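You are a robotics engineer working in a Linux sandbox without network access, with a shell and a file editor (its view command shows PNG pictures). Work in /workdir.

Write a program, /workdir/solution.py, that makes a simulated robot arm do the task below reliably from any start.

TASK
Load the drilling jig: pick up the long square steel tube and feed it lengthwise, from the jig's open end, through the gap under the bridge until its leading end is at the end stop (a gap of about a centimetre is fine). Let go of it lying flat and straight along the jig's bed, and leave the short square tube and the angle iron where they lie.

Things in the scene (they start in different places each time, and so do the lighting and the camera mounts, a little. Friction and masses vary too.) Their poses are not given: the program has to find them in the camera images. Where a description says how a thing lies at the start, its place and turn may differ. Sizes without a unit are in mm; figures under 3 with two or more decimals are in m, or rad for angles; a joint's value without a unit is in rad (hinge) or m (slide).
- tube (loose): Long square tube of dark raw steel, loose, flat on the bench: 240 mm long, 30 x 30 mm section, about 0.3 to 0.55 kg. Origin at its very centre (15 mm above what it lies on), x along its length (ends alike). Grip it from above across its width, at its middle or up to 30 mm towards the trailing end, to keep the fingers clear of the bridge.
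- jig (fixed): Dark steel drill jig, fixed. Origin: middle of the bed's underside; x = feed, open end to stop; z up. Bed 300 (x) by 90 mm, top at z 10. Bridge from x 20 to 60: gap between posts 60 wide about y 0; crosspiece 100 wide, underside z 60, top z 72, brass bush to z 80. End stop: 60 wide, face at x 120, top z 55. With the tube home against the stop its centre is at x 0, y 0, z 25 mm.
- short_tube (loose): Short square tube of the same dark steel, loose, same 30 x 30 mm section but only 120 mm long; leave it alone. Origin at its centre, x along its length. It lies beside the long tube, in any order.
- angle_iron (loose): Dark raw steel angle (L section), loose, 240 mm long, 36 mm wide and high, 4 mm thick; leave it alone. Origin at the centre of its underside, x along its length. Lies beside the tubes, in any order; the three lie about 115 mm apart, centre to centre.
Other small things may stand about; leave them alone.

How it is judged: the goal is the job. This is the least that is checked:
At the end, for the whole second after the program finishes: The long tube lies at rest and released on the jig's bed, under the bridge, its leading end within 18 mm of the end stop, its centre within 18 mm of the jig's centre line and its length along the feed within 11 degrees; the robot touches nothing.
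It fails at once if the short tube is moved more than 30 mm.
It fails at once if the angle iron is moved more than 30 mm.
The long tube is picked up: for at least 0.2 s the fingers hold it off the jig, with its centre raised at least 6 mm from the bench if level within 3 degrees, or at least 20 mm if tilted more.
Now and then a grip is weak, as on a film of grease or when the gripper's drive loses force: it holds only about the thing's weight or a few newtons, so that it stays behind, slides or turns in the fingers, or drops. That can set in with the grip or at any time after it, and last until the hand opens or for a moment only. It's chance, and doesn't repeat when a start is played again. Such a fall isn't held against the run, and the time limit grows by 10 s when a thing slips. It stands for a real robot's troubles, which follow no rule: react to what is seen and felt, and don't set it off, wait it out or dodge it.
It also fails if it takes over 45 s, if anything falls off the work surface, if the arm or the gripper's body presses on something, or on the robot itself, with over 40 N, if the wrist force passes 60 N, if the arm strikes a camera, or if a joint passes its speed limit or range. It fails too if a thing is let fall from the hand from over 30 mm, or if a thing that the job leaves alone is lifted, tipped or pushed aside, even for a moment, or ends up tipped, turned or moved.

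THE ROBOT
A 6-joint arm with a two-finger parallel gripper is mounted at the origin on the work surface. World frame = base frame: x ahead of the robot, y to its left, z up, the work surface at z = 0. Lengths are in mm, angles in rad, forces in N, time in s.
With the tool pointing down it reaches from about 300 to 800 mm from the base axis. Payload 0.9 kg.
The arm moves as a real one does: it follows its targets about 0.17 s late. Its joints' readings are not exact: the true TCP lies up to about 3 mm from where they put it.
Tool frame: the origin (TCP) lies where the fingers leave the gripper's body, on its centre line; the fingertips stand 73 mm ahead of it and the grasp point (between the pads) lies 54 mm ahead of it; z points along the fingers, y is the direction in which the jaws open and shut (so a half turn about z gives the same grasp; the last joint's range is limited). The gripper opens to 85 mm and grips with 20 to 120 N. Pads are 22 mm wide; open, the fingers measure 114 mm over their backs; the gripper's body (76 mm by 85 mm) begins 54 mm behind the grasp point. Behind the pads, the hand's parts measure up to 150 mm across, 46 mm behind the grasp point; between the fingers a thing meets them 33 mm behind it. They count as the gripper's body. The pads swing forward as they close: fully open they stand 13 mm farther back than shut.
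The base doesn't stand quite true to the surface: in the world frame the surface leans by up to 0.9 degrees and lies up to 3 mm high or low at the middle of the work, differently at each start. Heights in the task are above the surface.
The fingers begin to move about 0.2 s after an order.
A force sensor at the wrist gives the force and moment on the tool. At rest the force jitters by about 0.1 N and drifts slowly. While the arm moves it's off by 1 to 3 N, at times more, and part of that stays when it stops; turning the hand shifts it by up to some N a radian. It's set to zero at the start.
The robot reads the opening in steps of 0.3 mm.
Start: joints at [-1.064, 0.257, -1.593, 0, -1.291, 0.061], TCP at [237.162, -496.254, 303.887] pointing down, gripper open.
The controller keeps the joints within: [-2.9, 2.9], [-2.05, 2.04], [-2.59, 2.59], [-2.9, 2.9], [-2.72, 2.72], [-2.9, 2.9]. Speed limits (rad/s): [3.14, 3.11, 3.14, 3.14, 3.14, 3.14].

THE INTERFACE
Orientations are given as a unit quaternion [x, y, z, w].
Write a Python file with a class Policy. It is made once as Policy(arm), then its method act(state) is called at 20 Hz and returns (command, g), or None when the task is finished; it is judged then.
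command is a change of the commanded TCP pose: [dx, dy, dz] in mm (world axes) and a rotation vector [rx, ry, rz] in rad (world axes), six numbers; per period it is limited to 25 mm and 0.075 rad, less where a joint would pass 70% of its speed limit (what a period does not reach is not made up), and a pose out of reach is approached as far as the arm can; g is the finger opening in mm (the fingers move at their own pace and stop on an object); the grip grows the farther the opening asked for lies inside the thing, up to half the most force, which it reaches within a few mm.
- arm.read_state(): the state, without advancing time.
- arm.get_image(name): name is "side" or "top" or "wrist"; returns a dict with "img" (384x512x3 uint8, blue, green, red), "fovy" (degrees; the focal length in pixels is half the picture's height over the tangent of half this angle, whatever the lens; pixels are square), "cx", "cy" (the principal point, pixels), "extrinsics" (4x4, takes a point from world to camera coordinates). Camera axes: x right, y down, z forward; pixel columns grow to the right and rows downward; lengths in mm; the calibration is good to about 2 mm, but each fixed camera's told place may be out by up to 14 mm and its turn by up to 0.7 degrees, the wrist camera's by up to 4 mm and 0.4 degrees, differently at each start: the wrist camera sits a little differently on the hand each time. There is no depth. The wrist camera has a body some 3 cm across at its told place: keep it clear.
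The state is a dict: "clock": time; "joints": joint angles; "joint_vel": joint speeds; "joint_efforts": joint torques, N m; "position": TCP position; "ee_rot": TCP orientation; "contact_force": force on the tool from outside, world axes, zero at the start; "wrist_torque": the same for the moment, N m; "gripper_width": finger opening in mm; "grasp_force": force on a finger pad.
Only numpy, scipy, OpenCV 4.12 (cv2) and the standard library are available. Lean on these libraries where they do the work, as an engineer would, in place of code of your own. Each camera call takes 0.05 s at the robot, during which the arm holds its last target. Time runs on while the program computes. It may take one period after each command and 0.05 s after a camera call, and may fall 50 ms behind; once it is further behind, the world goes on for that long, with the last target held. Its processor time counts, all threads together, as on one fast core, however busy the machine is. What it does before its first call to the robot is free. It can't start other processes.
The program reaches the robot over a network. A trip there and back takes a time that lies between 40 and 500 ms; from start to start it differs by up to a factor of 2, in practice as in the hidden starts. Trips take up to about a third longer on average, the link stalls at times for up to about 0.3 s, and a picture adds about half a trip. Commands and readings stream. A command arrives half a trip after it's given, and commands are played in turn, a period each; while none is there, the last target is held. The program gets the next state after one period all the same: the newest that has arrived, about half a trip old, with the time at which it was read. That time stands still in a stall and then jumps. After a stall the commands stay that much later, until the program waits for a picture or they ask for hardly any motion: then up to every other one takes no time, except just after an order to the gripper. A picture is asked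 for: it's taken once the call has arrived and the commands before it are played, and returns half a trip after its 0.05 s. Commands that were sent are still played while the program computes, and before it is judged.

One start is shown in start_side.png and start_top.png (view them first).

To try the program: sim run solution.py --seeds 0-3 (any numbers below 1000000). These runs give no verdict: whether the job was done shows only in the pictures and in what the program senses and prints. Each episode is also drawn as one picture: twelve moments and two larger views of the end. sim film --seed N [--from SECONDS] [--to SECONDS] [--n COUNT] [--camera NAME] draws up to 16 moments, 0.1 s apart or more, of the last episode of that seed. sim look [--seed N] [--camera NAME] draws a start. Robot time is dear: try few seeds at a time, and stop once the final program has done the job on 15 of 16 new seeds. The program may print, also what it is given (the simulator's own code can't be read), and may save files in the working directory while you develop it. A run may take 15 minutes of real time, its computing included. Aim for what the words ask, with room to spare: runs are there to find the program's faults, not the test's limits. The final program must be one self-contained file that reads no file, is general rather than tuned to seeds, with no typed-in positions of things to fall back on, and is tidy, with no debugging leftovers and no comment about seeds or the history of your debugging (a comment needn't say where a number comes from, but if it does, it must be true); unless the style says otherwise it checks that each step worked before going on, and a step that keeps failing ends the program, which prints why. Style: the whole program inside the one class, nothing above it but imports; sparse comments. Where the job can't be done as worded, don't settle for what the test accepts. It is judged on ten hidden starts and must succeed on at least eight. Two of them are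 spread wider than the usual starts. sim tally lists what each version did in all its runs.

View /workdir/start_side.png

View /workdir/start_top.png

```bash
cd /workdir; ls -la; sim --help; nproc; python3 -c "import cv2,scipy,numpy;print(cv2.__version__,scipy.__version__,numpy.__version__)"
```

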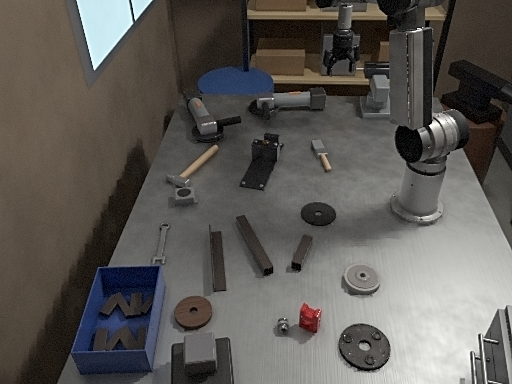

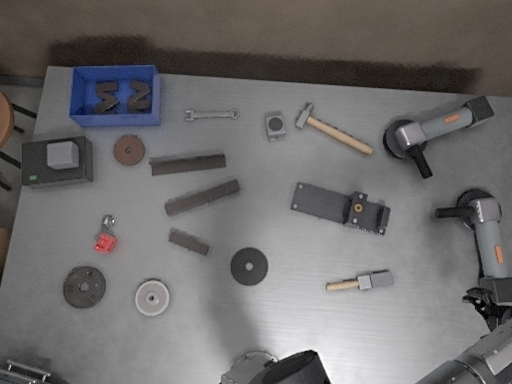

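```text
total 552
drwxr-xr-x  3 agent agent   4096 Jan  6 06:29 .
drwxr-xr-x 23 root  root    4096 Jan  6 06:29 ..
drwxr-xr-x  2 agent agent   4096 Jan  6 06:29 pics
-rw-r--r--  1 agent agent 291391 Jan  1  1970 start_side.png
-rw-r--r--  1 agent agent 255471 Jan  1  1970 start_top.png
usage: sim [-h] {run,look,film,tally} ...

positional arguments:
  {run,look,film,tally}

options:
  -h, --help            show this help message and exit
4
4.12.0 1.16.1 2.3.5
```

```bash
cd /workdir; for c in run look film tally; do sim $c --help; done; ls pics; sim look --seed 1; sim look --seed 2 --camera top; ls pics
```

```text
usage: sim run [-h] [--seeds SEEDS] [--film] program

positional arguments:
  program

options:
  -h, --help     show this help message and exit
  --seeds SEEDS
  --film
usage: sim look [-h] [--seed SEED] [--camera CAMERA]

options:
  -h, --help       show this help message and exit
  --seed SEED
  --camera CAMERA
usage: sim film [-h] [--seed SEED] [--from START] [--to STOP] [--n N]
                [--camera CAMERA]

options:
  -h, --help       show this help message and exit
  --seed SEED
  --from START
  --to STOP
  --n N
  --camera CAMERA
usage: sim tally [-h] [program]

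positional arguments:
  program

options:
  -h, --help  show this help message and exit
picture: /workdir/pics/look_1.png
picture: /workdir/pics/look_2.png
look_1.png
look_2.png
```

View /workdir/pics/look_1.png

View /workdir/pics/look_2.png

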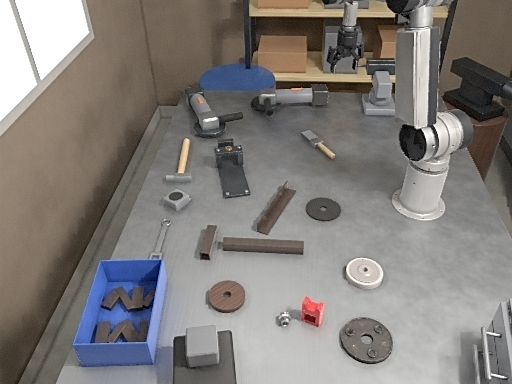

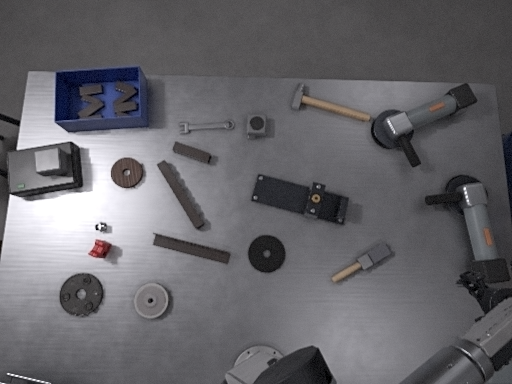

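```bash
cd /workdir; mkdir -p data; for s in $(seq 3 14); do sim look --seed $s --camera top >/dev/null; done
python3 -c "
import cv2,numpy as np
im=[cv2.imread(f'pics/look_{s}.png') for s in range(3,15)]
print(im[0].shape)
cv2.imwrite('m.png',np.vstack([np.hstack(im[i:i+3]) for i in range(0,12,3)]))"
cat > probe0.py <<'E'
import numpy as np, pickle
class Policy:
    def __init__(s,arm): s.arm=arm
    def act(s,st):
        print(st)
        for n in ['top','side','wrist']:
            d=s.arm.get_image(n); print(n,{k:v for k,v in d.items() if k!='img'}, np.linalg.inv(d['extrinsics']), s.arm.read_state()['clock'])
            pickle.dump(d,open(f'/workdir/data/p0_{n}.pkl','wb'))
        return None
E
sim run probe0.py --seeds 0
```

View /workdir/m.png

```text
(384, 512, 3)
seed 0: ran (1.65 s)
  peaks (forces smoothed over 0.04 s; joint_speed as a share of its limit): {'wrist_N': 0.07, 'joint_speed': 0.0}
  printed:
    {'clock': 0.0, 'joints': array([-1.06440052e+00,  2.57652304e-01, -1.59394671e+00,  7.15600736e-05,
           -1.29110009e+00,  6.05907607e-02]), 'joint_vel': array([ 0.00061363, -0.0002881 , -0.00135393, -0.00056081, -0.0003981 ,
            0.00052854]), 'joint_efforts': array([-6.81209611e-02, -2.03424504e+01,  1.67812988e+01, -6.31002071e-01,
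           -7.31757969e-03,  1.80897107e-02]), 'position': array([ 237.06869626, -496.05327128,  303.34821186]), 'ee_rot': array([ 8.45921417e-01, -5.33307275e-01, -4.68450155e-04, -2.96296747e-04]), 'contact_force': array([0., 0., 0.]), 'wrist_torque': array([-7.95415457e-05, -1.11917496e-03,  6.77000572e-04]), 'grasp_force': 0.0, 'gripper_width': 85.48400000000001}
    top {'fovy': 53.882165572835525, 'cx': 261.28897723726067, 'cy': 191.87040383146513, 'extrinsics': array([[-1.29739219e-02, -9.99889589e-01, -7.24476190e-03,
             1.26556718e+01],
           [-9.80964661e-01,  1.41316228e-02, -1.93671449e-01,
             5.45162937e+02],
           [ 1.93752446e-01,  4.59417713e-03, -9.81039695e-01,
             1.08362061e+03],
           [ 0.00000000e+00,  0.00000000e+00,  0.00000000e+00,
             1.00000000e+00]])} [[-1.29739219e-02 -9.80964661e-01  1.93752446e-01  3.24995625e+02]
     [-9.99889589e-01  1.41316228e-02  4.59417713e-03 -2.81075277e-02]
     [-7.24476190e-03 -1.93671449e-01 -9.81039695e-01  1.16874902e+03]
     [ 0.00000000e+00  0.00000000e+00  0.00000000e+00  1.00000000e+00]] 0.1
    side {'fovy': 44.634476043483055, 'cx': 254.65013289638893, 'cy': 190.64887472532214, 'extrinsics': array([[-9.93691445e-01, -1.10154403e-01,  2.10551627e-02,
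             5.37503467e+02],
           [-8.53603655e-02,  6.21116518e-01, -7.79055761e-01,
             6.59150547e+01],
           [ 7.27387128e-02, -7.75938321e-01, -6.26600990e-01,
             1.52976057e+03],
           [ 0.00000000e+00,  0.00000000e+00,  0.00000000e+00,
             1.00000000e+00]])} [[-9.93691445e-01 -8.53603655e-02  7.27387128e-02  4.28466316e+02]
     [-1.10154403e-01  6.21116518e-01 -7.75938321e-01  1.20526729e+03]
     [ 2.10551627e-02 -7.79055761e-01 -6.26600990e-01  9.98583767e+02]
     [ 0.00000000e+00  0.00000000e+00  0.00000000e+00  1.00000000e+00]] 0.2167
    wrist {'fovy': 59.454274540720895, 'cx': 257.06726124202623, 'cy': 188.21136477084272, 'extrinsics': array([[-9.02302480e-01, -4.31101667e-01, -1.26022140e-03,
            -8.80562473e+00],
           [-4.15115261e-01,  8.68046536e-01,  2.72350016e-01,
             4.93410273e+02],
           [-1.16316615e-01,  2.46265232e-01, -9.62197423e-01,
             5.26767896e+02],
           [ 0.00000000e+00,  0.00000000e+00,  0.00000000e+00,
             1.00000000e+00]])} [[-9.02302480e-01 -4.15115261e-01 -1.16316615e-01  2.58148656e+02]
     [-4.31101667e-01  8.68046536e-01  2.46265232e-01 -5.61823816e+02]
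     [-1.26022140e-03  2.72350016e-01 -9.62197423e-01  3.72463319e+02]
     [ 0.00000000e+00  0.00000000e+00  0.00000000e+00  1.00000000e+00]] 0.3333
1 run
```

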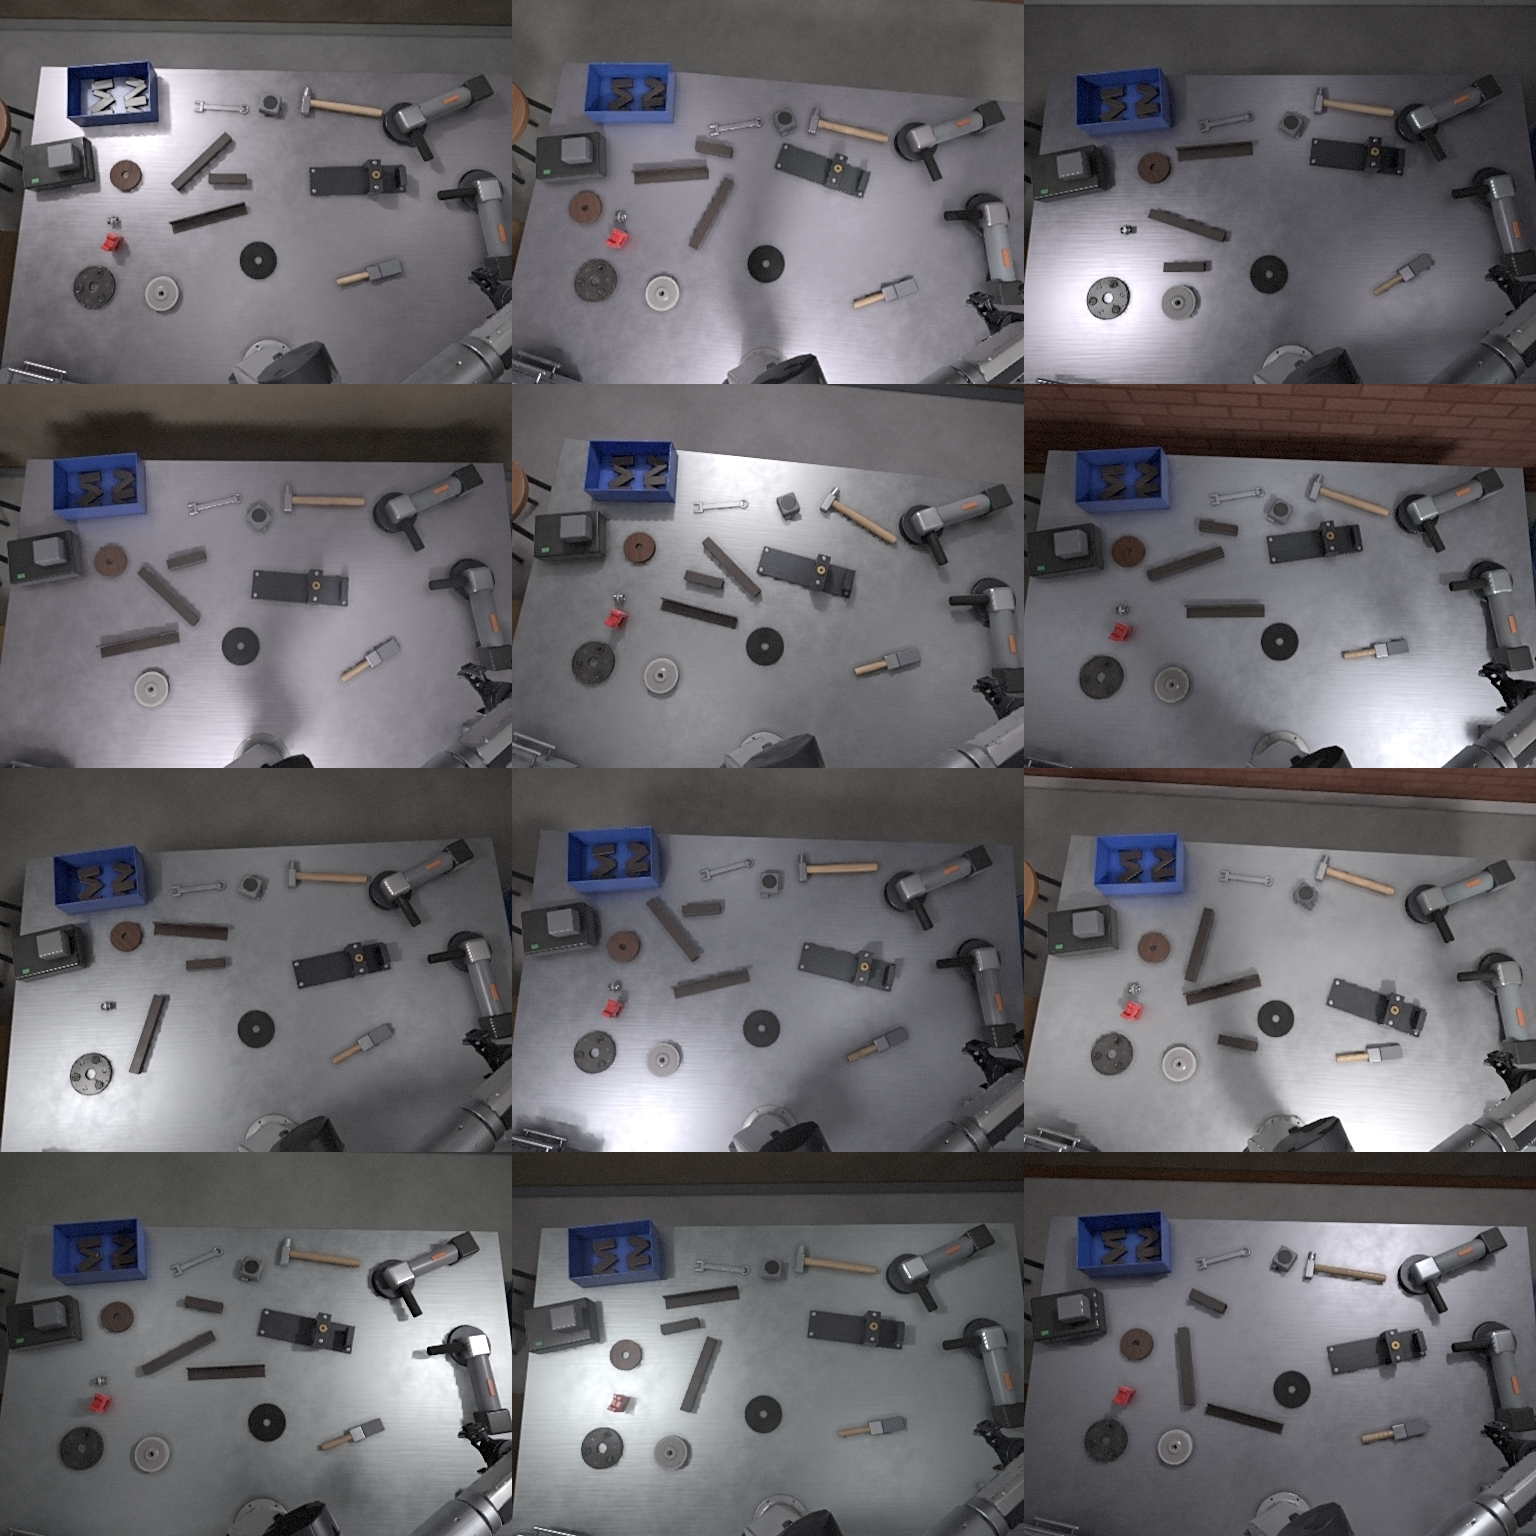

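```bash
cd /workdir; cat > probe1.py <<'E'
import numpy as np, pickle, time, os
from scipy.spatial.transform import Rotation as R
class Policy:
    def __init__(s,arm):
        s.arm=arm; s.g=s.run(); s.shots=[]; s.log=[]
    def act(s,st):
        s.st=st; s.log.append(st)
        return next(s.g,None)
    def shot(s,n):
        d=s.arm.get_image(n); d['name']=n; d['st']=s.arm.read_state(); s.shots.append(d)
    def move(s,p,yaw):
        p=np.array(p,float); r=R.from_euler('z',yaw)*R.from_euler('x',np.pi)
        dp=p-s.p; dr=(r*s.r.inv()).as_rotvec()
        n=int(max(np.linalg.norm(dp)/20,np.linalg.norm(dr)/.07)*1.5)+3
        u=np.linspace(0,1,n+1); u=u*u*(3-2*u)
        for d in np.diff(u): yield np.r_[dp*d,dr*d],85
        s.p,s.r=p,r
        for i in range(8): yield np.zeros(6),85
        print(s.st['clock'],s.st['position']-p,s.st['joints'].round(2),s.st['contact_force'].round(1),s.st['wrist_torque'].round(3))
    def run(s):
        s.p=s.st['position'].copy(); s.r=R.from_quat(s.st['ee_rot'])
        s.shot('top'); s.shot('side')
        yield from s.move([540,-180,260],-np.pi/2); s.shot('wrist')
        yield from s.move([540,-40,260],-np.pi/2); s.shot('wrist')
        yield from s.move([520,180,320],-np.pi/4); s.shot('wrist')
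        yield from s.move([520,180,220],0); s.shot('wrist');s.shot('top'); s.shot('side')
        k=len([f for f in os.listdir('/workdir/data') if f.startswith('p1_')])
        pickle.dump((s.shots,s.log),open(f'/workdir/data/p1_{time.time():.3f}_{os.getpid()}.pkl','wb'))
E
sim run probe1.py --seeds 0-3; ls data
```

```text
seed 0: ran (8.19 s)
  peaks (forces smoothed over 0.04 s; joint_speed as a share of its limit): {'wrist_N': 1.21, 'joint_speed': 0.37}
  printed:
    2.3667 [-0.22478667 -0.6254371   1.05358497] [-0.26  0.33 -1.59 -0.   -1.21  1.31] [ 0.4 -0.1 -0.2] [ 0.002 -0.016 -0.004]
    3.525 [ 0.27640103 -0.93923815  0.20174685] [-0.01  0.27 -1.67 -0.   -1.2   1.56] [ 0.6 -0.2 -0.2] [-0.    -0.029  0.003]
    5.05 [-0.11142841 -1.15890511  0.49390476] [ 0.39  0.25 -1.57 -0.   -1.32  1.18] [-0.6  0.  -0.1] [0.01  0.015 0.   ]
    6.5167 [ 0.7135574  -0.16381278  1.68415484] [ 0.39  0.33 -1.69 -0.   -1.12  0.4 ] [-1.8 -0.7 -0. ] [-0.006  0.059  0.006]
seed 1: ran (8.18 s)
  peaks (forces smoothed over 0.04 s; joint_speed as a share of its limit): {'wrist_N': 1.21, 'joint_speed': 0.37}
  printed:
    2.3667 [-0.2213476  -0.63103079  1.06590991] [-0.26  0.33 -1.59 -0.   -1.21  1.31] [-0.3 -0.1 -0. ] [ 0.019  0.01  -0.007]
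    3.5333 [ 0.26837326 -0.93675415  0.21810694] [-0.01  0.27 -1.67 -0.   -1.2   1.56] [-0.5 -0.1  0. ] [-0.003 -0.002  0.018]
    5.05 [-0.10653089 -1.15715831  0.49790451] [ 0.39  0.25 -1.57 -0.   -1.32  1.18] [0.2 0.3 0. ] [ 0.02   0.008 -0.003]
    6.5167 [ 0.7218665  -0.16397087  1.69486365] [ 0.39  0.33 -1.69 -0.   -1.12  0.4 ] [0.5 1.  0.1] [0.012 0.007 0.021]
seed 2: ran (8.38 s)
  peaks (forces smoothed over 0.04 s; joint_speed as a share of its limit): {'wrist_N': 1.21, 'joint_speed': 0.37}
  printed:
    2.4 [-0.5161381  -0.55753011  0.85227743] [-0.26  0.33 -1.59  0.   -1.21  1.31] [-0.2 -0.1  0.2] [-0.    -0.011  0.01 ]
    3.6 [ 0.27581459 -0.94774648  0.19244481] [-0.01  0.27 -1.67 -0.   -1.2   1.56] [-0.1 -0.3  0.2] [0.004 0.002 0.015]
    5.1417 [-0.16136046 -1.18487445  0.50324004] [ 0.39  0.25 -1.57 -0.   -1.32  1.18] [ 0.  -0.1  0.1] [ 0.015 -0.003  0.005]
    6.6333 [ 0.75267456 -0.14085694  1.77725326] [ 0.39  0.33 -1.69 -0.   -1.12  0.4 ] [-0.2  0.3 -0. ] [-0.003  0.009  0.003]
seed 3: ran (8.17 s)
  peaks (forces smoothed over 0.04 s; joint_speed as a share of its limit): {'wrist_N': 1.22, 'joint_speed': 0.37}
  printed:
    2.3583 [-0.4298659  -0.60412278  0.85197677] [-0.26  0.33 -1.59 -0.   -1.21  1.31] [ 0.  -0.1 -0.2] [-0.005  0.003  0.006]
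    3.525 [ 0.25721387 -0.94585951  0.22149643] [-0.01  0.27 -1.67 -0.   -1.2   1.56] [ 0.  -0.3 -0.2] [-0.001 -0.018 -0.004]
    5.0417 [-0.11392652 -1.16760456  0.5096695 ] [ 0.39  0.25 -1.57 -0.   -1.32  1.18] [-0.1 -0.  -0.3] [-0.005 -0.007 -0.015]
    6.5083 [ 0.71287221 -0.17337797  1.70124847] [ 0.39  0.33 -1.69 -0.   -1.12  0.4 ] [-0.4 -0.   0. ] [ 0.004  0.01  -0.001]
seed 0 drawn, picture: /workdir/pics/film_5_0.png
seed 1 drawn, picture: /workdir/pics/film_5_1.png
seed 2 drawn, picture: /workdir/pics/film_5_2.png
seed 3 drawn, picture: /workdir/pics/film_5_3.png
4 run
p0_side.pkl
p0_top.pkl
p0_wrist.pkl
p1_1799217108.197_1642.pkl
p1_1799217108.384_1641.pkl
p1_1799217109.040_1646.pkl
p1_1799217109.340_1644.pkl
```

```bash
cd /workdir; python3 -c "
import cv2,numpy as np,pickle,glob
rows=[]
for f in sorted(glob.glob('data/p1_*')):
    S,L=pickle.load(open(f,'rb'))
    rows.append(np.hstack([s['img'] for s in S[2:6]]))
    print([ (round(s['fovy'],1),round(s['cx'],1),round(s['cy'],1)) for s in S[:3]])
    from scipy.spatial.transform import Rotation as R
    for s in S[2:6]:
        T=np.eye(4);T[:3,:3]=R.from_quat(s['st']['ee_rot']).as_matrix();T[:3,3]=s['st']['position']
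        print(np.linalg.inv(s['extrinsics']@T)[:3,3].round(1),end=' ')
    print()
cv2.imwrite('m.png',np.vstack(rows))"
```

View /workdir/m.png

View /workdir/pics/film_5_0.png

```text
[(53.9, 261.3, 191.9), (44.6, 254.7, 190.6), (59.5, 257.1, 188.2)]
[ 68.4   9.5 -69.3] [ 68.4   9.2 -69.1] [ 68.3   9.5 -69.2] [ 68.5   9.3 -69.4] 
[(53.9, 261.3, 191.9), (44.6, 254.7, 190.6), (59.5, 257.1, 188.2)]
[ 68.4   9.5 -69.3] [ 68.4   9.2 -69.1] [ 68.3   9.5 -69.2] [ 68.5   9.4 -69.5] 
[(53.9, 261.3, 191.9), (44.6, 254.7, 190.6), (59.5, 257.1, 188.2)]
[ 68.4   9.5 -69.3] [ 68.4   9.2 -69.1] [ 68.3   9.5 -69.2] [ 68.5   9.3 -69.5] 
[(53.9, 261.3, 191.9), (44.6, 254.7, 190.6), (59.5, 257.1, 188.2)]
[ 68.4   9.5 -69.3] [ 68.4   9.2 -69.1] [ 68.3   9.5 -69.2] [ 68.5   9.3 -69.4]
```

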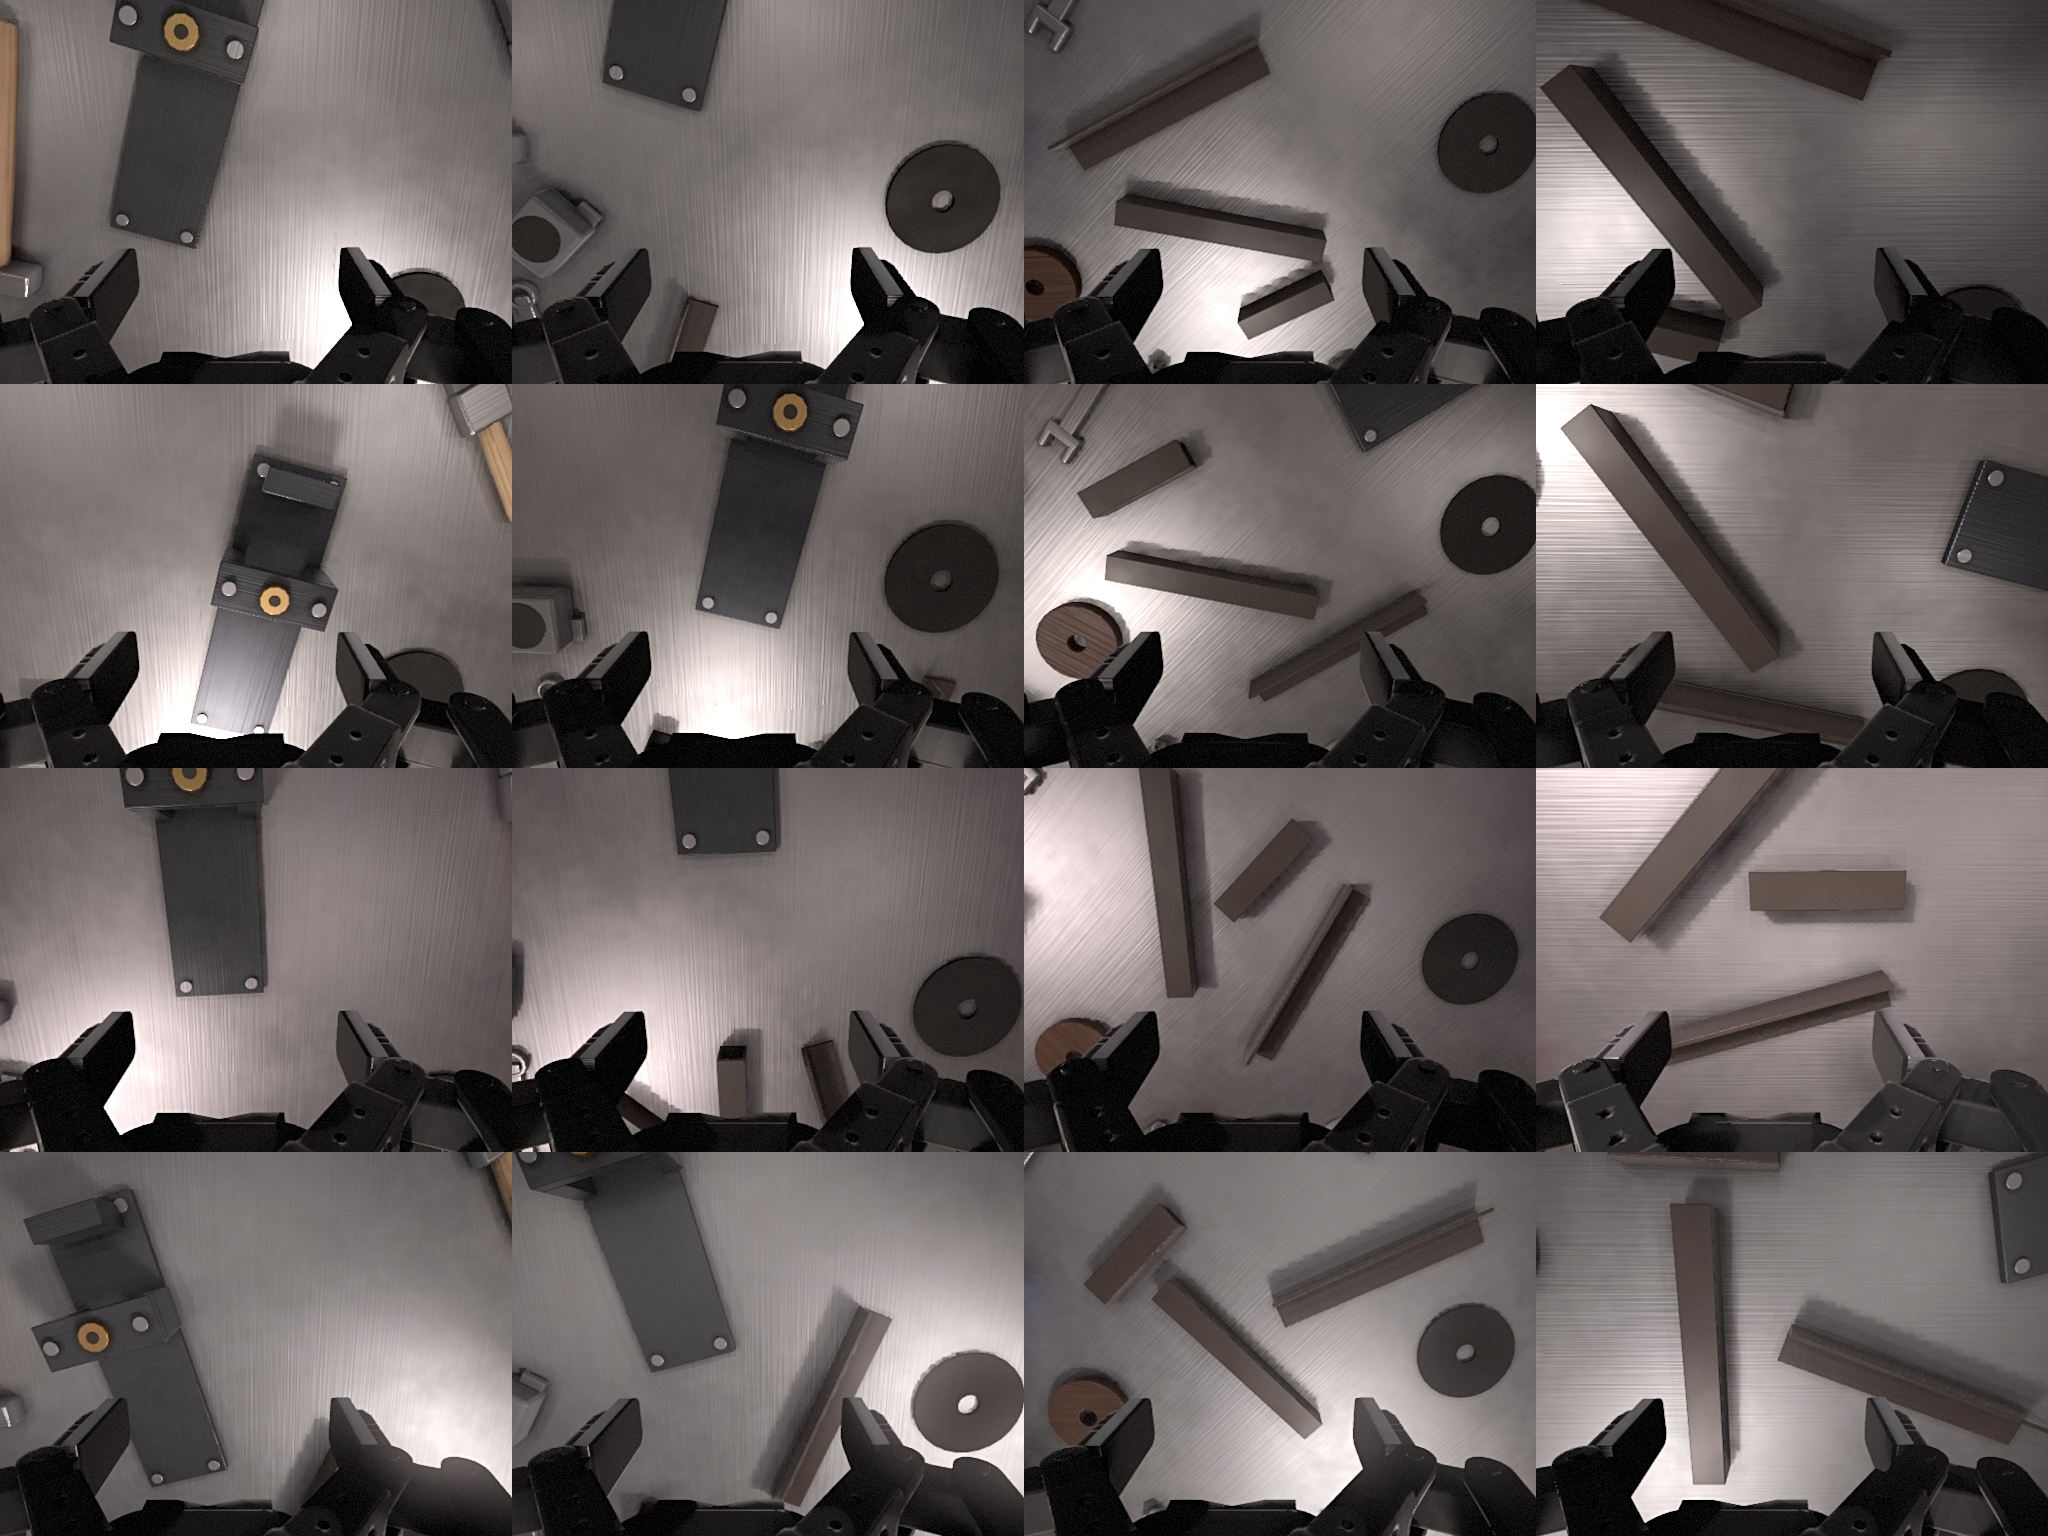

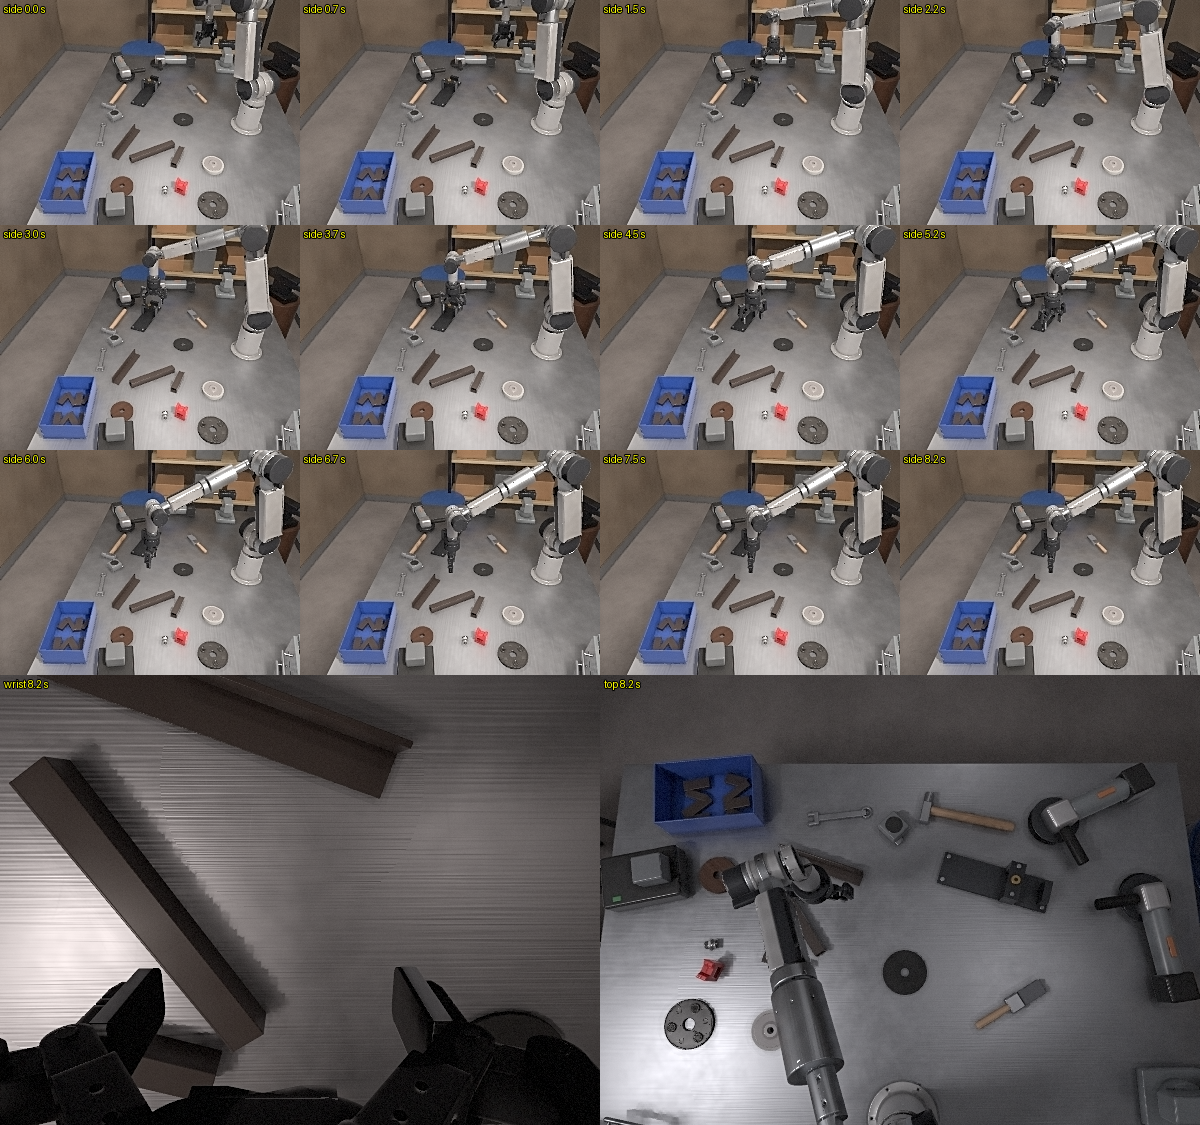

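```bash
cd /workdir; cat > vis.py <<'E'
import itertools

import cv2
import numpy as np
from scipy.optimize import least_squares
from scipy.spatial.transform import Rotation


class Policy:
    # Shapes are unions of boxes, each given by its lowest and highest corner.
    SHAPES = {
        "tube": [[(-120, -15, -15), (120, 15, 15)]],
        "short": [[(-60, -15, -15), (60, 15, 15)]],
        "angle": [[(-120, -18, -15), (120, 18, -11)], [(-120, 14, -15), (120, 18, 21)]],
        "jig": [[(-150, -45, 0), (150, 45, 10)], [(20, -50, 60), (60, 50, 72)],
                [(20, 30, 10), (60, 45, 60)], [(20, -45, 10), (60, -30, 60)],
                [(120, -30, 10), (135, 30, 55)]],
    }

    def __init__(self, arm):
        self.arm = arm
        cv2.setNumThreads(1)
        self.edges = {name: self.edge_samples(np.array(b, float)) for name, b in self.SHAPES.items()}

    # ---- geometry

    @staticmethod
    def pose(xyz, yaw=0.0, pitch=0.0, roll=0.0):
        pose = np.eye(4)
        pose[:3, :3] = Rotation.from_euler("ZYX", [yaw, pitch, roll]).as_matrix()
        pose[:3, 3] = xyz
        return pose

    @staticmethod
    def apply(pose, points):
        return np.asarray(points, float) @ pose[:3, :3].T + pose[:3, 3]

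    @staticmethod
    def yaw(pose):
        return np.arctan2(pose[1, 0], pose[0, 0])

    @staticmethod
    def edge_samples(boxes):
        points, tangents = [], []
        for (low, high), axis in itertools.product(boxes, range(3)):
            length = high[axis] - low[axis]
            count = int(np.clip(length / 3, 1, 30))
            across = [a for a in range(3) if a != axis]
            for corner in itertools.product(*[(low[a], high[a]) for a in across]):
                line = np.empty((count, 3))
                line[:, across] = corner
                line[:, axis] = low[axis] + length * (np.arange(count) + 0.5) / count
                points.append(line)
                tangents.append(np.tile(np.eye(3)[axis], (count, 1)))
        return np.vstack(points), np.vstack(tangents)

    def blocked(self, boxes, pose, eye, points):
        """Whether the segment from the eye to each point passes through a box."""
        boxes, inverse = np.asarray(boxes, float), np.linalg.inv(pose)
        eye = self.apply(inverse, eye)
        rays = (self.apply(inverse, points) - eye)[:, None] + 1e-9
        a, b = (boxes[:, 0] - eye) / rays, (boxes[:, 1] - eye) / rays
        enter, leave = np.minimum(a, b).max(2), np.maximum(a, b).min(2)
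        return ((enter < leave) & (enter < 1) & (leave > 0)).any(1)

    # ---- vision

    def make_view(self, shot, hand=None, opening=85):
        focal = shot["img"].shape[0] / 2 / np.tan(np.radians(shot["fovy"]) / 2)
        matrix = np.array([[focal, 0, shot["cx"]], [0, focal, shot["cy"]], [0, 0, 1]])
        log = np.log(cv2.GaussianBlur(shot["img"].astype(np.float32), (0, 0), 0.7) + 12)
        redness = cv2.GaussianBlur(log[..., 2] - log[..., 0], (0, 0), 0.8)
        view = {"features": np.dstack([log.mean(2), 2 * redness]), "blockers": [],
                "projection": matrix @ shot["extrinsics"][:3],
                "eye": np.linalg.inv(shot["extrinsics"])[:3, 3]}
        if hand is not None:
            inner, tip = opening / 2 - 3, 78 - 13 * (opening / 85) ** 2
            view["blockers"].append(([[(-16, inner, 0), (16, inner + 24, tip)], [(-16, -inner - 24, 0), (16, -inner, tip)],
                                      [(-24, inner, -20), (24, 80, 38)], [(-24, -80, -20), (24, -inner, 38)],
                                      [(-30, -45, -20), (30, 45, 8)]], hand))
        return view

    @staticmethod
    def project(view, points):
        pixels = points @ view["projection"][:, :3].T + view["projection"][:, 3]
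        return pixels[:, :2] / pixels[:, 2:]

    @staticmethod
    def edge_strength(step):
        """Strength of a step in (brightness, redness); dark inside counts most."""
        return np.maximum(step[..., 0], 0) * 0.5 + 0.5 * np.hypot(step[..., 0], step[..., 1])

    def outline(self, name, pose, view, blockers):
        """The shape's visible silhouette: points in its own frame and outward normals in the image."""
        local, tangents = self.edges[name]
        points, eye = self.apply(pose, local), view["eye"]
        side = np.cross(tangents @ pose[:3, :3].T, points - eye)
        side *= 0.3 / np.linalg.norm(side, axis=1, keepdims=True)
        left, right = (self.blocked(self.SHAPES[name], pose, eye, eye + 3 * (points + s - eye)) for s in (side, -side))
        pixels = self.project(view, points)
        size = view["features"].shape[1::-1]
        keep = (left != right) & (pixels > 4).all(1) & (pixels < np.subtract(size, 5)).all(1)
        local, points, pixels = local[keep], points[keep], pixels[keep]
        along = self.project(view, points + tangents[keep] @ pose[:3, :3].T) - pixels
        normals = along[:, ::-1] * (1, -1) / np.linalg.norm(along, axis=1, keepdims=True)
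        outward = self.project(view, points + np.where(left[:, None], -side, side)[keep]) - pixels
        normals *= np.sign((normals * outward).sum(1, keepdims=True))
        seen = np.ones(len(local), bool)
        for boxes, place in view["blockers"] + blockers:
            seen &= ~self.blocked(boxes, place, eye, points)
        return local[seen], pixels[seen], normals[seen]

    def match_edges(self, view, pixels, normals, reach):
        """Offset along each normal to the best edge nearby, and that edge's weight."""
        offsets = np.arange(-2 * reach - 2, 2 * reach + 2.1, 0.5)
        grid = (pixels[:, None] + offsets[:, None] * normals[:, None]).astype(np.float32)
        profile = cv2.remap(view["features"], grid, None, cv2.INTER_LINEAR, borderMode=cv2.BORDER_REPLICATE)
        strength = self.edge_strength(profile[:, 4:] - profile[:, :-4])
        before, middle, after = strength[:, :-2], strength[:, 1:-1], strength[:, 2:]
        offsets = offsets[3:-3] + 0.25 * (after - before) / np.maximum(2 * middle - before - after, 1e-6)
        weight = middle ** 2 / (middle ** 2 + 0.12 ** 2) * ((middle >= before) & (middle > after))
        best = np.arange(len(pixels)), np.argmax(weight * middle ** 0.5 * np.exp(-0.5 * (offsets / reach) ** 2), 1)
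        return np.where(weight[best] > 0, offsets[best], 0), weight[best]

    def fit(self, name, guess, views, spread, blockers=(), reaches=(7, 5, 3, 2, 1.5)):
        """Fit a shape's silhouette to the views. Returns its pose and the share of it that lies on edges."""
        def moved(x):
            change = np.eye(4)
            change[:3, :3], change[:3, 3] = cv2.Rodrigues(x[3:] * spread[3:])[0], x[:3] * spread[:3]
            return guess @ change

        def misfit(x):
            pose = moved(x)
            return np.concatenate([((self.project(view, self.apply(pose, local)) - found) * normals).sum(1)
                                   for view, local, found, normals in matches])

        spread, x = np.array(spread, float), np.zeros(6)
        for reach in reaches:
            matches, weights = [], []
            for view in views:
                local, pixels, normals = self.outline(name, moved(x), view, list(blockers))
                if len(local):
                    offset, weight = self.match_edges(view, pixels, normals, reach)
                    matches.append((view, local, pixels + offset[:, None] * normals, normals))
                    weights.append(weight)
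            if sum(map(len, weights)) < 15:
                return guess, 0.0
            weights = np.concatenate(weights)
            x = least_squares(lambda x: np.r_[weights * misfit(x), 0.5 * x], x, loss="cauchy",
                              f_scale=reach / 2, max_nfev=4).x
        return moved(x), np.mean(weights * np.exp(-0.5 * (misfit(x) / 0.7) ** 2))

    def find_rectangles(self, view, centre, radius, height, size, count):
        """The likeliest places of a level rectangle of this size at this height, as (x, y, yaw, score)."""
        cell = 4
        n = int(2 * radius / cell)
        long, wide = int(size[0] / cell / 2), int(round(size[1] / cell / 2))
        smooth = cv2.GaussianBlur(view["features"], (0, 0), 0.4 * cell * np.linalg.norm(view["projection"][0, :3]) / view["eye"][2] / 1.2)
        found = []
        for yaw in np.radians(np.arange(0, 180, 4)):
            plane = self.pose([*centre, height], yaw)[:, [0, 1, 3]] @ [[cell, 0, -radius], [0, cell, -radius], [0, 0, 1]]
            flat = cv2.warpPerspective(smooth, view["projection"] @ plane, (n, n),
                                       flags=cv2.INTER_LINEAR | cv2.WARP_INVERSE_MAP, borderMode=cv2.BORDER_REPLICATE)
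            score = 1
            for axis, shift, window, power in ((0, wide, (2 * long - 1, 1), 1), (1, long, (1, 2 * wide - 1), 0.5)):
                step = np.roll(flat, -1, axis) - np.roll(flat, 1, axis)
                for sign in (1, -1):
                    strength = self.edge_strength(sign * step)
                    side = cv2.blur(strength / (strength + 0.25), window)
                    side = cv2.dilate(side, np.ones((3, 1) if axis == 0 else (1, 3)))
                    score = score * np.roll(np.maximum(side, 0), -sign * shift, axis) ** power
            score = score[wide + 2:-wide - 2, long + 2:-long - 2]
            rows, columns = np.nonzero((score == cv2.dilate(score, np.ones((7, 15)))) & (score > 0.01))
            for row, column in zip(rows, columns):
                found.append((*(plane @ (column + long + 2, row + wide + 2, 1))[:2], yaw, score[row, column] ** (1 / 3)))
        best = []
        for item in sorted(found, key=lambda item: -item[3]):
            if all(np.hypot(item[0] - x, item[1] - y) > 25 or abs(np.sin(item[2] - yaw)) > 0.3 for x, y, yaw, _ in best):
                best.append(item)
            if len(best) == count:
                break
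        return best
E
cat > t1.py <<'E'
import cv2,numpy as np,pickle,glob,time
from vis import Policy
P=Policy(None)
base=pickle.load(open('data/p0_top.pkl','rb'))
ims=[]
for s in range(3,15):
    d=dict(base); d['img']=cv2.imread(f'pics/look_{s}.png'); v=P.make_view(d); im=d['img'].copy()
    for size,h,c,col,cen in (((300,90),10,2,(0,255,0),(550,-150)),((240,34),20,4,(0,0,255),(530,200)),((120,34),20,2,(255,255,0),(530,200))):
        t=time.process_time(); r=P.find_rectangles(v,cen,380,h,size,c); t=time.process_time()-t
        print(s,size,round(t,2),[(int(x),int(y),int(np.degrees(a)),round(float(q),2)) for x,y,a,q in r])
        for i,(x,y,a,q) in enumerate(r):
            px=P.project(v,P.apply(P.pose([x,y,h],a),np.array([[1,1,0],[1,-1,0],[-1,-1,0],[-1,1,0]])*[size[0]/2,size[1]/2,0]))
            cv2.polylines(im,[px.round().astype(np.int32)],True,col); cv2.putText(im,str(i),tuple(px[0].astype(int)),0,.4,col)
    ims.append(im)
cv2.imwrite('m.png',np.vstack([np.hstack(ims[i:i+3]) for i in range(0,12,3)]))
E
python3 t1.py
```

View /workdir/m.png

```text
3 (300, 90) 0.17 [(586, -288, 92, 0.57), (691, -416, 176, 0.34)]
3 (240, 34) 0.17 [(476, 166, 104, 0.74), (797, 457, 92, 0.66), (654, 190, 136, 0.65), (833, 458, 92, 0.48)]
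3 (120, 34) 0.17 [(489, 115, 104, 0.6), (594, 109, 88, 0.58)]
4 (300, 90) 0.16 [(623, -149, 68, 0.59), (662, -22, 72, 0.3)]
4 (240, 34) 0.17 [(609, 326, 92, 0.58), (492, 197, 152, 0.51), (846, 478, 96, 0.46), (838, 433, 88, 0.42)]
4 (120, 34) 0.17 [(848, 487, 92, 0.51), (692, 192, 76, 0.51)]
5 (300, 90) 0.2 [(667, -223, 80, 0.59), (765, -208, 84, 0.33)]
5 (240, 34) 0.23 [(454, 304, 72, 0.62), (688, 224, 96, 0.62), (824, 487, 100, 0.43), (816, 522, 104, 0.4)]
5 (120, 34) 0.2 [(329, 311, 88, 0.68), (436, 246, 68, 0.51)]
6 (300, 90) 0.21 [(517, -114, 84, 0.58), (432, 29, 156, 0.26)]
6 (240, 34) 0.2 [(349, 371, 100, 0.55), (497, 288, 48, 0.49), (819, 490, 100, 0.41), (798, 526, 108, 0.4)]
6 (120, 34) 0.22 [(808, 538, 96, 0.49), (804, 462, 96, 0.48)]
7 (300, 90) 0.2 [(564, -91, 72, 0.59), (592, 20, 76, 0.33)]
7 (240, 34) 0.22 [(438, 230, 76, 0.73), (577, 139, 44, 0.56), (821, 458, 92, 0.49), (529, 163, 76, 0.45)]
7 (120, 34) 0.23 [(542, 217, 76, 0.58), (423, 171, 72, 0.56)]
8 (300, 90) 0.19 [(659, -86, 96, 0.63), (697, -266, 108, 0.36)]
8 (240, 34) 0.19 [(446, 189, 92, 0.63), (596, 318, 108, 0.58), (884, 449, 160, 0.42), (840, 490, 100, 0.4)]
8 (120, 34) 0.2 [(711, 216, 80, 0.61), (672, -110, 176, 0.53)]
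9 (300, 90) 0.21 [(533, -242, 100, 0.61), (658, -335, 12, 0.32)]
9 (240, 34) 0.21 [(331, 348, 164, 0.67), (649, 227, 84, 0.66), (784, 519, 104, 0.42), (788, 544, 108, 0.42)]
9 (120, 34) 0.18 [(542, 176, 92, 0.59), (394, 310, 168, 0.53)]
10 (300, 90) 0.15 [(528, -218, 76, 0.53), (664, -460, 32, 0.28)]
10 (240, 34) 0.16 [(481, 196, 104, 0.54), (659, 319, 40, 0.43), (850, 483, 96, 0.41), (818, 515, 104, 0.35)]
10 (120, 34) 0.16 [(848, 539, 96, 0.53), (845, 463, 92, 0.5)]
11 (300, 90) 0.16 [(403, -267, 68, 0.6), (639, -469, 24, 0.32)]
11 (240, 34) 0.16 [(461, 195, 104, 0.66), (606, 273, 168, 0.56), (834, 481, 96, 0.49), (826, 437, 88, 0.44)]
11 (120, 34) 0.16 [(305, 150, 80, 0.63), (452, 246, 104, 0.54)]
12 (300, 90) 0.15 [(595, -132, 76, 0.63), (662, -454, 36, 0.42)]
12 (240, 34) 0.2 [(464, 113, 92, 0.73), (527, 260, 116, 0.6), (869, 455, 160, 0.44), (668, 128, 76, 0.39)]
12 (120, 34) 0.18 [(683, 186, 76, 0.62), (471, 49, 92, 0.56)]
13 (300, 90) 0.16 [(597, -251, 80, 0.57), (680, -382, 168, 0.33)]
13 (240, 34) 0.16 [(707, 230, 96, 0.65), (461, 233, 160, 0.6), (864, 453, 164, 0.38), (822, 475, 100, 0.35)]
13 (120, 34) 0.17 [(614, 296, 100, 0.65), (713, 179, 96, 0.46)]
14 (300, 90) 0.18 [(522, -268, 100, 0.63), (505, -174, 100, 0.39)]
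14 (240, 34) 0.17 [(327, 130, 76, 0.72), (490, 311, 8, 0.51), (699, 595, 12, 0.41), (888, 448, 160, 0.4)]
14 (120, 34) 0.23 [(692, 249, 64, 0.59), (345, 188, 76, 0.56)]
```

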